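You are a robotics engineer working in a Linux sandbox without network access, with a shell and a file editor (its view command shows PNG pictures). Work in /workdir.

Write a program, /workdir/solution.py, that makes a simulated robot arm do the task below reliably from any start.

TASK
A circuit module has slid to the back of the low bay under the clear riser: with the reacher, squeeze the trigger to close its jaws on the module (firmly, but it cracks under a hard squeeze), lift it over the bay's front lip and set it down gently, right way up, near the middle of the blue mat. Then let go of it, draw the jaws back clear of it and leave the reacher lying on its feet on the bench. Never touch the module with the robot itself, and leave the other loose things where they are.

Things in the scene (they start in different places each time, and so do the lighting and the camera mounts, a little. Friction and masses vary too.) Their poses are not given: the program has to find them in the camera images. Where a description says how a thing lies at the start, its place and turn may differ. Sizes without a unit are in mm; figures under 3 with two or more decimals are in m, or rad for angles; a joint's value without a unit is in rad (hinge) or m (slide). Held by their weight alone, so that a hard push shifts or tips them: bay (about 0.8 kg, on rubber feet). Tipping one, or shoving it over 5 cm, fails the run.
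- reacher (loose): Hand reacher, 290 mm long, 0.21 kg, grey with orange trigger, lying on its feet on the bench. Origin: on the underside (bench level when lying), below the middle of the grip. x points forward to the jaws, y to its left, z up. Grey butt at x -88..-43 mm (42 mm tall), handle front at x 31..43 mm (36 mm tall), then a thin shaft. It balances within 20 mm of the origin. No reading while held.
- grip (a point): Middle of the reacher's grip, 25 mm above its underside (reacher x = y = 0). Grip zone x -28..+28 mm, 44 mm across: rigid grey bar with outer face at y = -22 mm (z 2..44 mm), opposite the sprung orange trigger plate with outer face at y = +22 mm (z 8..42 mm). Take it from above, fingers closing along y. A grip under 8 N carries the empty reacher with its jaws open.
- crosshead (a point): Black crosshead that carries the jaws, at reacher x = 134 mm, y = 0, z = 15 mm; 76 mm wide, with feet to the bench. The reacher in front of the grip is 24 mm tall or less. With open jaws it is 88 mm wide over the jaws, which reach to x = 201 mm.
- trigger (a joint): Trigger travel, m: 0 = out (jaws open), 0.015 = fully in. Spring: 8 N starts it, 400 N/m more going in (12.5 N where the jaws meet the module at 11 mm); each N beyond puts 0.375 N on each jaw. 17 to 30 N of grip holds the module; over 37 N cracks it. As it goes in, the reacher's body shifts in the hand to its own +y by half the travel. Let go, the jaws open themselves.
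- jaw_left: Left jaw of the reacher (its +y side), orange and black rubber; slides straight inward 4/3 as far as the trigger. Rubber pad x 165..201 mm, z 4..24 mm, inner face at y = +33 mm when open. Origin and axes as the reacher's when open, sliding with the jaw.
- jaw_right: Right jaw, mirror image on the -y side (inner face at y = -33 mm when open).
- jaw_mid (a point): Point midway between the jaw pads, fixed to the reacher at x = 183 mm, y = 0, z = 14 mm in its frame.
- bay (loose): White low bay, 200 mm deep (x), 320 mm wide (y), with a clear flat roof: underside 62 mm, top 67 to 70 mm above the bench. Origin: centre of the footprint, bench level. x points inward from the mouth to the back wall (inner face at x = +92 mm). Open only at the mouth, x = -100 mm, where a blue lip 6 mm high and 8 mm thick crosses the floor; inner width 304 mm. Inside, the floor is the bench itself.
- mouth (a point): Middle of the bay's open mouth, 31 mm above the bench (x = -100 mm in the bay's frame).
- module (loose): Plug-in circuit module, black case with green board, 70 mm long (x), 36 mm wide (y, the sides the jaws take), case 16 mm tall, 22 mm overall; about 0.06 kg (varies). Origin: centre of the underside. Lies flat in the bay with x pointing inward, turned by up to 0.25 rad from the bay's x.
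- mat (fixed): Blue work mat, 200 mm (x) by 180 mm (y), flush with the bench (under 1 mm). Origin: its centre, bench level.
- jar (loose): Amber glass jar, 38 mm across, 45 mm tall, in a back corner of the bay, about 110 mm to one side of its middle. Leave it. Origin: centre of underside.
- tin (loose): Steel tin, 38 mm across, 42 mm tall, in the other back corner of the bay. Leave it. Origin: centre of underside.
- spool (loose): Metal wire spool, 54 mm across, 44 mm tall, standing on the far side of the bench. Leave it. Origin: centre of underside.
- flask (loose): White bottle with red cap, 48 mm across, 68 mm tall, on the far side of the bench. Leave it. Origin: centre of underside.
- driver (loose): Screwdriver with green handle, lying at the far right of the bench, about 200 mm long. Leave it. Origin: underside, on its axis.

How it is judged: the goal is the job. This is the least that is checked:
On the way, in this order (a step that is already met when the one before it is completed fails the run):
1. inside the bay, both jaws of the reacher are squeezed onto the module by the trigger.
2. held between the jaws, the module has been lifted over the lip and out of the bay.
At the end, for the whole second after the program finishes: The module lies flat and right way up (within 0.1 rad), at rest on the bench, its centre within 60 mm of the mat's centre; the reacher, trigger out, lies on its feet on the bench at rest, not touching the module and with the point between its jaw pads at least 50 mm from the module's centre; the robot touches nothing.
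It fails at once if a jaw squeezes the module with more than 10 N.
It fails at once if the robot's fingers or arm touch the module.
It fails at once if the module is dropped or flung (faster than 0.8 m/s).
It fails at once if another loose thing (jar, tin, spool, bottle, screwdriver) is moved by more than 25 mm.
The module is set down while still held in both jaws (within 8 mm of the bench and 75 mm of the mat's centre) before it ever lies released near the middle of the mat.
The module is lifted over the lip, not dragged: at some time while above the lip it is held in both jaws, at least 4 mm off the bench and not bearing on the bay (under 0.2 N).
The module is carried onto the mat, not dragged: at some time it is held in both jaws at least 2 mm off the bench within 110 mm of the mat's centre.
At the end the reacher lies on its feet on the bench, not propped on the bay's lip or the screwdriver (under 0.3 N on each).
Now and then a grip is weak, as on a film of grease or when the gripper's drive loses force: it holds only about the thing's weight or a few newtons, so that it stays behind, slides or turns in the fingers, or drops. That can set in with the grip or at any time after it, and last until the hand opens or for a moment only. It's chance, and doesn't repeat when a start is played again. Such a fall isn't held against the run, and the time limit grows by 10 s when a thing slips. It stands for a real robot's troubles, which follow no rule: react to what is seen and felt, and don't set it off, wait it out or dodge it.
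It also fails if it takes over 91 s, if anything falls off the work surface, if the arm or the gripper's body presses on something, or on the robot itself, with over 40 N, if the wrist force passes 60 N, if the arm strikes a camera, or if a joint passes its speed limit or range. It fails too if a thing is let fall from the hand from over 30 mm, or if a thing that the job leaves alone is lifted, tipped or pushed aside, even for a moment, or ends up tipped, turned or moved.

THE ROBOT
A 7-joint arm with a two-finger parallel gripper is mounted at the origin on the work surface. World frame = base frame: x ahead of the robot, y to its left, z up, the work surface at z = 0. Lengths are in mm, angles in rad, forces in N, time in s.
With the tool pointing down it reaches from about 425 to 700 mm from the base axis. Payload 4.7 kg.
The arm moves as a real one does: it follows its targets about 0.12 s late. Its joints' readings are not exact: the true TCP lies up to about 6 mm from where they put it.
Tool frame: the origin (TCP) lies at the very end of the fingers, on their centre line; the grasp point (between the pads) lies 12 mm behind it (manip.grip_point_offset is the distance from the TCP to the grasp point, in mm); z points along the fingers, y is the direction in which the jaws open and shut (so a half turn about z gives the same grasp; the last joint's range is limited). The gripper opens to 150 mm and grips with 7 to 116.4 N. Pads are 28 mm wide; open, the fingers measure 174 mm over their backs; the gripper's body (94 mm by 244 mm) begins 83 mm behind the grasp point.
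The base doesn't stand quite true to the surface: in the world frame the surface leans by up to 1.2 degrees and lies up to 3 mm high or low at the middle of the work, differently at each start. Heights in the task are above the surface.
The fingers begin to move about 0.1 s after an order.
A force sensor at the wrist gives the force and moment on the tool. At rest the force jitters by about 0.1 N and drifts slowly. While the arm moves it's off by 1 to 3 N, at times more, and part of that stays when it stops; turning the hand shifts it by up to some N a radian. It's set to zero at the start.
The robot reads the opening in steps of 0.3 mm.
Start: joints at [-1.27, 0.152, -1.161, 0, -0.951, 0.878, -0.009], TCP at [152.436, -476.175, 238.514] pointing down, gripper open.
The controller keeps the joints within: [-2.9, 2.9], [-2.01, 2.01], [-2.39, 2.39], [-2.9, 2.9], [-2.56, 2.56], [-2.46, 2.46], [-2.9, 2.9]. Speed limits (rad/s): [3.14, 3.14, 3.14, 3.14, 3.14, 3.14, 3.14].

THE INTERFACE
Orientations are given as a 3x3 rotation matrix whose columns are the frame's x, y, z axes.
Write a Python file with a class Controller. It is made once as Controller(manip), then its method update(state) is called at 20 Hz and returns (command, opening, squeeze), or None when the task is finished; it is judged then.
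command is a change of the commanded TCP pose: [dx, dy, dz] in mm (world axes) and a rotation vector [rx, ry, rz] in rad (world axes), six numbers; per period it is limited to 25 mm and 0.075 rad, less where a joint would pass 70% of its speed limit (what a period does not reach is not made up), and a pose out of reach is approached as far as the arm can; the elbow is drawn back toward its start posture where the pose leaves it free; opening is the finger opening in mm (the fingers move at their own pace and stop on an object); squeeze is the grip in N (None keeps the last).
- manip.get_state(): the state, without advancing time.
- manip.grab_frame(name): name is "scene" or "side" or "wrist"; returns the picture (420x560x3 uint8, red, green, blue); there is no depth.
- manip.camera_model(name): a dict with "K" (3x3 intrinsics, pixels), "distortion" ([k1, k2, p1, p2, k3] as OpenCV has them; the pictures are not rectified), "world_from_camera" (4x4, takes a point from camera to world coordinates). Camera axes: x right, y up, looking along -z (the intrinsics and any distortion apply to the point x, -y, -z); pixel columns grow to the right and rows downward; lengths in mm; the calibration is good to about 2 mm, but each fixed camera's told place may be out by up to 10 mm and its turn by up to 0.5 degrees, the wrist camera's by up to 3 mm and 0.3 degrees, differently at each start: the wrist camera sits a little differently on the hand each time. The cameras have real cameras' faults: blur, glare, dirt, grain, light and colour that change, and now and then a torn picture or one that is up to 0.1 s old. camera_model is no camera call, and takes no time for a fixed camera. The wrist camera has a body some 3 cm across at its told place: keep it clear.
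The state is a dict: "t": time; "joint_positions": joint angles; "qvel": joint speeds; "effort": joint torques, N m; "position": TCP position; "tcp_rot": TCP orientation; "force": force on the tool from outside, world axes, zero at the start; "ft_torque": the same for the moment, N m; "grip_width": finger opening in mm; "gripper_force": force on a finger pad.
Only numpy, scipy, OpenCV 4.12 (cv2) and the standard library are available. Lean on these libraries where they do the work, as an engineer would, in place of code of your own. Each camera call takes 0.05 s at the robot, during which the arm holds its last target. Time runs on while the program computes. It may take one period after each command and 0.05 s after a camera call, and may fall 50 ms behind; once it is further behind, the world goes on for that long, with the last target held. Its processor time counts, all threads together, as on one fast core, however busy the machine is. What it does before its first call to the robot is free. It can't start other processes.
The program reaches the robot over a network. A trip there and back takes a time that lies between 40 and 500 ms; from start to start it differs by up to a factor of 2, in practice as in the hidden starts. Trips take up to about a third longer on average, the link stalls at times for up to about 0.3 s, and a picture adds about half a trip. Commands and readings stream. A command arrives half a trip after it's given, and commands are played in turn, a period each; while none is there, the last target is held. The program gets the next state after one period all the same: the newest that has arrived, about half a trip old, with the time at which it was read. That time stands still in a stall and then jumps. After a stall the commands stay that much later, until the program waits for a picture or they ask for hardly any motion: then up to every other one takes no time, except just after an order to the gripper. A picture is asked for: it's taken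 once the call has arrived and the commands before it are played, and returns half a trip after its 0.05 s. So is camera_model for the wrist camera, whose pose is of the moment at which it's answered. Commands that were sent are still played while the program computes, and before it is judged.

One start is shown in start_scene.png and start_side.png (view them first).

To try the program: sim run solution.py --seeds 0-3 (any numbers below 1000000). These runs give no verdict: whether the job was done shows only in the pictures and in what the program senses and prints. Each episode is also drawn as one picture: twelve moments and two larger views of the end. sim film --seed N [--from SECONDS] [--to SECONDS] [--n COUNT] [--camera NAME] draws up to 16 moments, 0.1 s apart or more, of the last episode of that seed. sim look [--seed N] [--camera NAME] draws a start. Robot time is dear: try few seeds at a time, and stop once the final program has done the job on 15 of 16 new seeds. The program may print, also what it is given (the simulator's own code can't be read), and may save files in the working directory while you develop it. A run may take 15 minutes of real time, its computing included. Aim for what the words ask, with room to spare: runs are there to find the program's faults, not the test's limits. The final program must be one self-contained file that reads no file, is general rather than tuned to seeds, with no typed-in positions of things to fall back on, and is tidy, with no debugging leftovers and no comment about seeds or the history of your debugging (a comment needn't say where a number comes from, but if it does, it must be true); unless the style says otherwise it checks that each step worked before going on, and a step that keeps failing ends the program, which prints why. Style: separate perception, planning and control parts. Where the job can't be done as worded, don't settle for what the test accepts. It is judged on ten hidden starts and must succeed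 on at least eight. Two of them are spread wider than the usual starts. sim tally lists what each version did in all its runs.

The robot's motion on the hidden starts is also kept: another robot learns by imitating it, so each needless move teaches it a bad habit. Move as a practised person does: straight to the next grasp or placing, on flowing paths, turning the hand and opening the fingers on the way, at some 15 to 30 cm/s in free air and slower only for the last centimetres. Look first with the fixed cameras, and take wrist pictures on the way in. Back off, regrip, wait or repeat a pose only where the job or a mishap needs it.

View /workdir/start_scene.png

View /workdir/start_side.png

```bash
cd /workdir; ls -la; sim --help; sim run --help; sim look --help; sim film --help; nproc; python3 -c "import cv2,scipy,numpy;print(cv2.__version__,scipy.__version__,numpy.__version__)"
```

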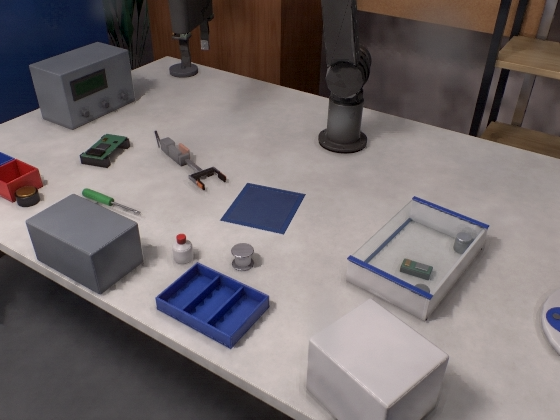

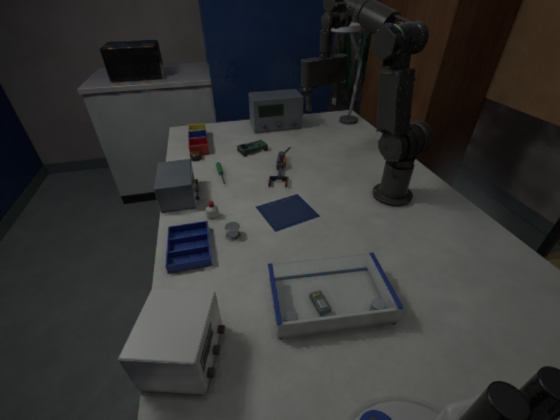

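```text
total 528
drwxr-xr-x  3 agent agent   4096 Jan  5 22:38 .
drwxr-xr-x 23 root  root    4096 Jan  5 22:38 ..
drwxr-xr-x  2 agent agent   4096 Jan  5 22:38 pics
-rw-r--r--  1 agent agent 302059 Jan  1  1970 start_scene.png
-rw-r--r--  1 agent agent 224847 Jan  1  1970 start_side.png
usage: sim [-h] {run,look,film,tally} ...

positional arguments:
  {run,look,film,tally}

options:
  -h, --help            show this help message and exit
usage: sim run [-h] [--seeds SEEDS] [--film] program

positional arguments:
  program

options:
  -h, --help     show this help message and exit
  --seeds SEEDS
  --film
usage: sim look [-h] [--seed SEED] [--camera CAMERA]

options:
  -h, --help       show this help message and exit
  --seed SEED
  --camera CAMERA
usage: sim film [-h] [--seed SEED] [--from START] [--to STOP] [--n N]
                [--camera CAMERA]

options:
  -h, --help       show this help message and exit
  --seed SEED
  --from START
  --to STOP
  --n N
  --camera CAMERA
4
4.12.0 1.16.1 2.3.5
```

```bash
cd /workdir; for s in 0 1 2 3; do sim look --seed $s; done; sim look --seed 0 --camera wrist; sim tally; ls -la pics
```

```text
picture: /workdir/pics/look_1.png
picture: /workdir/pics/look_2.png
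picture: /workdir/pics/look_3.png
picture: /workdir/pics/look_4.png
picture: /workdir/pics/look_5.png
no runs yet
total 1436
drwxr-xr-x 2 agent agent   4096 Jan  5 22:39 .
drwxr-xr-x 3 agent agent   4096 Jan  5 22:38 ..
-rw-r--r-- 1 agent agent 433531 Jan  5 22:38 look_1.png
-rw-r--r-- 1 agent agent 253995 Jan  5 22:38 look_2.png
-rw-r--r-- 1 agent agent 236192 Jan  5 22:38 look_3.png
-rw-r--r-- 1 agent agent 236965 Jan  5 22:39 look_4.png
-rw-r--r-- 1 agent agent 294071 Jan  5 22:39 look_5.png
```

View /workdir/pics/look_1.png

View /workdir/pics/look_2.png

View /workdir/pics/look_5.png

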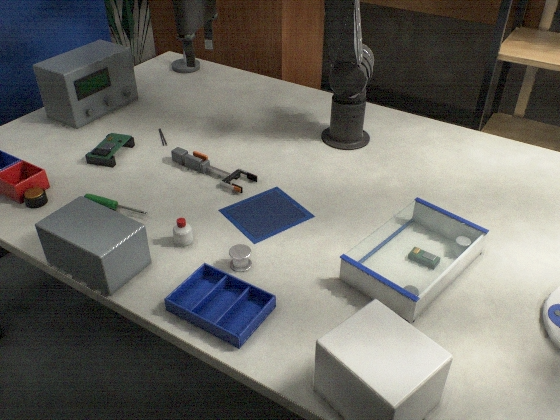

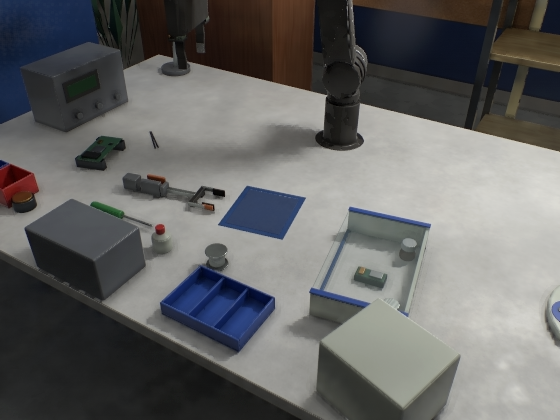

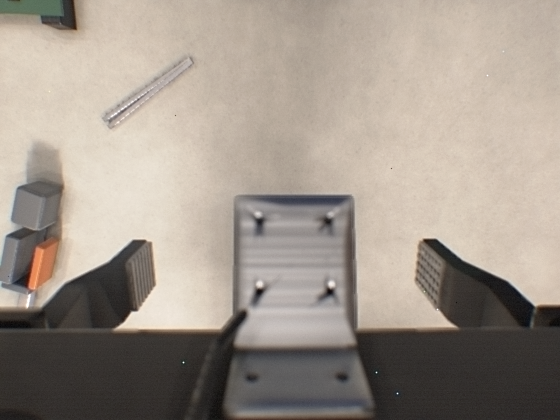

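```bash
cd /workdir; mkdir -p data; cat > probe0.py <<'E'
import numpy as np, pickle, time, os
class Controller:
    def __init__(s, m):
        s.m=m
    def update(s, st):
        m=s.m
        d={'st':st}
        for n in ['scene','side','wrist']:
            d[n]=m.grab_frame(n); t=m.get_state()['t']; d[n+'_m']=m.camera_model(n); print(n,t,m.get_state()['t'])
        k=len([f for f in os.listdir('data') if f.startswith('s0_')])
        pickle.dump(d,open('data/s0_%d_%d.pkl'%(time.time()*1000%1e9,os.getpid()),'wb'))
        np.set_printoptions(precision=4,suppress=True)
        if k==0:
            print(st, m.grip_point_offset,[a for a in dir(m) if a[0]!='_'])
            for n in ['scene','side','wrist']: print(d[n+'_m'])
        return None
E
time sim run probe0.py --seeds 0; time sim run probe0.py --seeds 1-11; ls data
```

```text
seed 0: ran (2.21 s)
  peaks (forces smoothed over 0.04 s; joint_speed as a share of its limit): {'wrist_N': 4.27, 'joint_speed': 0.01}
  printed:
    scene 0.1833 0.1833
    side 0.4333 0.4333
    wrist 0.6833 0.8417
    {'t': 0.0, 'joint_positions': array([-1.2679,  0.1591, -1.1717,  0.0045, -0.9564,  0.8786, -0.0093]), 'qvel': array([-0.0036, -0.0155,  0.012 , -0.0031,  0.0006,  0.0091,  0.0005]), 'effort': array([ -0.1322, -28.4307,  22.9518,  -0.8935,   2.8879,   0.0824,
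             0.0176]), 'position': array([ 153.5497, -469.1769,  229.4644]), 'tcp_rot': array([[-0.3082,  0.9513, -0.0031],
           [ 0.951 ,  0.3082,  0.0244],
           [ 0.0241,  0.0046, -0.9997]]), 'force': array([0., 0., 0.]), 'ft_torque': array([-0.0016, -0.001 , -0.0023]), 'gripper_force': 0.0, 'grip_width': 149.816} 11.5 ['Unreachable', 'camera_model', 'get_state', 'grab_frame', 'grip_point_offset']
    {'K': array([[539.5833,   0.    , 279.5   ],
           [  0.    , 539.5833, 209.5   ],
           [  0.    ,   0.    ,   1.    ]]), 'distortion': array([0., 0., 0., 0., 0.]), 'world_from_camera': array([[  -0.5336,   -0.4976,    0.6839, 1470.3779],
           [   0.8455,   -0.3338,    0.4168,  656.5413],
           [   0.0209,    0.8006,    0.5988,  901.2607],
           [   0.    ,    0.    ,    0.    ,    1.    ]])}
    {'K': array([[306.3142,   0.    , 278.45  ],
           [  0.    , 306.3142, 210.1242],
           [  0.    ,   0.    ,   1.    ]]), 'distortion': array([0., 0., 0., 0., 0.]), 'world_from_camera': array([[ -0.9825,  -0.0932,   0.1614, 701.4525],
           [  0.185 ,  -0.5941,   0.7828, 941.2979],
           [  0.023 ,   0.799 ,   0.6009, 735.8285],
           [  0.    ,   0.    ,   0.    ,   1.    ]])}
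    {'K': array([[378.665 ,   0.    , 279.5   ],
           [  0.    , 382.8767, 209.5   ],
           [  0.    ,   0.    ,   1.    ]]), 'distortion': array([-0.0766,  0.06  ,  0.    ,  0.    ,  0.    ]), 'world_from_camera': array([[  -0.9513,    0.2975,    0.0806,  181.3878],
           [  -0.3082,   -0.9143,   -0.2629, -550.9671],
           [  -0.0046,   -0.2749,    0.9614,  431.2723],
           [   0.    ,    0.    ,    0.    ,    1.    ]])}
1 run
seed 1: ran (2.0 s)
  peaks (forces smoothed over 0.04 s; joint_speed as a share of its limit): {'wrist_N': 4.26, 'joint_speed': 0.01}
  printed:
    scene 0.1417 0.1417
    side 0.3583 0.3583
    wrist 0.5667 0.6583
seed 2: ran (2.18 s)
  peaks (forces smoothed over 0.04 s; joint_speed as a share of its limit): {'wrist_N': 4.27, 'joint_speed': 0.01}
  printed:
    scene 0.2333 0.2333
    side 0.4667 0.4667
    wrist 0.6917 0.8167
seed 3: ran (2.26 s)
  peaks (forces smoothed over 0.04 s; joint_speed as a share of its limit): {'wrist_N': 3.97, 'joint_speed': 0.02}
  printed:
    scene 0.1917 0.1917
    side 0.4917 0.4917
    wrist 0.75 0.8917
seed 4: ran (2.12 s)
  peaks (forces smoothed over 0.04 s; joint_speed as a share of its limit): {'wrist_N': 4.07, 'joint_speed': 0.02}
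  printed:
    scene 0.1833 0.1833
    side 0.3917 0.3917
    wrist 0.6083 0.7333
seed 5: ran (2.23 s)
  peaks (forces smoothed over 0.04 s; joint_speed as a share of its limit): {'wrist_N': 4.29, 'joint_speed': 0.01}
  printed:
    scene 0.1167 0.1167
    side 0.525 0.525
    wrist 0.7417 0.875
seed 6: ran (2.26 s)
  peaks (forces smoothed over 0.04 s; joint_speed as a share of its limit): {'wrist_N': 4.19, 'joint_speed': 0.01}
  printed:
    scene 0.175 0.175
    side 0.475 0.475
    wrist 0.7417 0.8917
seed 7: ran (2.38 s)
  peaks (forces smoothed over 0.04 s; joint_speed as a share of its limit): {'wrist_N': 4.28, 'joint_speed': 0.01}
  printed:
    scene 0.2167 0.2167
    side 0.525 0.525
    wrist 0.8333 1.0083
seed 8: ran (2.2 s)
  peaks (forces smoothed over 0.04 s; joint_speed as a share of its limit): {'wrist_N': 0.13, 'joint_speed': 0.0}
  printed:
    scene 0.2 0.2
    side 0.4583 0.4583
    wrist 0.6833 0.8417
seed 9: ran (2.21 s)
  peaks (forces smoothed over 0.04 s; joint_speed as a share of its limit): {'wrist_N': 4.01, 'joint_speed': 0.02}
  printed:
    scene 0.1833 0.1833
    side 0.4333 0.4333
    wrist 0.6667 0.85
seed 10: ran (2.06 s)
  peaks (forces smoothed over 0.04 s; joint_speed as a share of its limit): {'wrist_N': 4.34, 'joint_speed': 0.01}
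  printed:
    scene 0.1667 0.1667
    side 0.375 0.375
    wrist 0.5917 0.7
seed 11: ran (2.29 s)
  peaks (forces smoothed over 0.04 s; joint_speed as a share of its limit): {'wrist_N': 4.71, 'joint_speed': 0.02}
  printed:
    scene 0.2 0.2
    side 0.4833 0.4833
    wrist 0.7417 0.8917
11 run
s0_188753044_1170.pkl
s0_188756194_1346.pkl
s0_188756210_1344.pkl
s0_188756234_1343.pkl
s0_188756682_1347.pkl
s0_188759647_2061.pkl
s0_188759827_2067.pkl
s0_188760118_2063.pkl
s0_188760804_2070.pkl
s0_188762828_2740.pkl
s0_188762882_2714.pkl
s0_188763570_2772.pkl

real	0m2.286s
user	0m0.023s
sys	0m0.004s

real	0m10.528s
user	0m0.022s
sys	0m0.004s
```

```bash
cd /workdir; cat > m0.py <<'E'
import pickle,glob,cv2,numpy as np
np.set_printoptions(precision=3,suppress=True,linewidth=150)
D=[pickle.load(open(f,'rb')) for f in sorted(glob.glob('data/s0_*'))]
for n in ['scene','side','wrist']:
    im=np.vstack([np.hstack([d[n] for d in D[i*3:i*3+3]]) for i in range(4)])
    cv2.imwrite('pics/m_%s.png'%n,im[...,::-1])
for d in D:
    st=d['st'];T=np.eye(4);T[:3,:3]=st['tcp_rot'];T[:3,3]=st['position']
    X=np.linalg.inv(T)@d['wrist_m']['world_from_camera']
    print(st['position'],X[:3,3],X[:3,2],X[:3,0],d['scene_m']['world_from_camera'][:3,3],d['side_m']['world_from_camera'][:3,3],d['scene_m']['K'][0,0],d['side_m']['K'][0,0],d['wrist_m']['K'][0,0])
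E
python3 m0.py
```

View /workdir/pics/m_scene.png

View /workdir/pics/m_side.png

View /workdir/pics/m_wrist.png

```text
[ 153.55  -469.177  229.464] [ -81.492    2.2   -203.827] [-0.252  0.    -0.968] [-0. -1.  0.] [1470.378  656.541  901.261] [701.453 941.298 735.828] 539.5833333333334 306.3141666666667 378.665
[ 155.396 -470.002  229.447] [ -81.593    2.122 -203.235] [-0.252 -0.    -0.968] [ 0. -1.  0.] [1471.027  656.283  895.972] [666.187 972.928 732.137] 539.5833333333334 306.3141666666667 378.665
[ 154.932 -468.482  229.446] [ -81.462    2.04  -203.796] [-0.252 -0.    -0.968] [ 0. -1.  0.] [1484.984  663.711  885.342] [695.569 959.102 773.357] 539.5833333333334 306.3141666666667 378.665
[ 150.241 -471.894  229.407] [ -81.524    2.058 -203.921] [-0.251 -0.    -0.968] [ 0. -1.  0.] [1488.509  647.214  833.085] [713.071 964.155 733.813] 539.5833333333334 306.3141666666667 378.665
[ 150.156 -471.648  229.435] [ -81.602    2.086 -203.219] [-0.252 -0.    -0.968] [ 0. -1.  0.] [1496.02   688.336  867.85 ] [725.173 937.484 750.274] 539.5833333333334 306.3141666666667 378.665
[ 154.587 -468.201  229.461] [ -81.18     2.321 -203.112] [-0.255 -0.    -0.967] [-0. -1.  0.] [1478.624  641.723  885.35 ] [681.988 946.705 760.374] 539.5833333333334 306.3141666666667 378.665
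[ 154.876 -468.613  229.447] [ -81.404    2.174 -203.584] [-0.253 -0.    -0.968] [ 0. -1.  0.] [1455.162  638.675  870.505] [674.713 935.139 763.565] 539.5833333333334 306.3141666666667 378.665
[ 150.035 -471.269  229.451] [ -81.501    2.11  -203.135] [-0.253 -0.    -0.968] [ 0. -1.  0.] [1485.207  661.047  874.853] [710.285 951.171 742.463] 539.5833333333334 306.3141666666667 378.665
[ 150.701 -473.078  234.587] [ -81.494    1.985 -202.659] [-0.254 -0.    -0.967] [ 0. -1.  0.] [1511.54   669.556  841.913] [720.006 950.145 761.548] 539.5833333333334 306.3141666666667 378.665
[ 149.859 -470.349  229.419] [ -81.461    2.015 -203.836] [-0.252 -0.    -0.968] [ 0. -1.  0.] [1485.014  668.455  868.24 ] [728.393 965.902 770.5  ] 539.5833333333334 306.3141666666667 378.665
[ 150.18  -471.639  229.453] [ -81.662    2.08  -203.835] [-0.251 -0.    -0.968] [ 0. -1.  0.] [1486.625  681.838  844.736] [723.513 972.532 734.565] 539.5833333333334 306.3141666666667 378.665
[ 154.07  -470.622  229.362] [ -81.551    2.193 -203.293] [-0.253 -0.    -0.968] [ 0. -1.  0.] [1457.264  689.763  874.76 ] [703.419 951.999 763.227] 539.5833333333334 306.3141666666667 378.665
```

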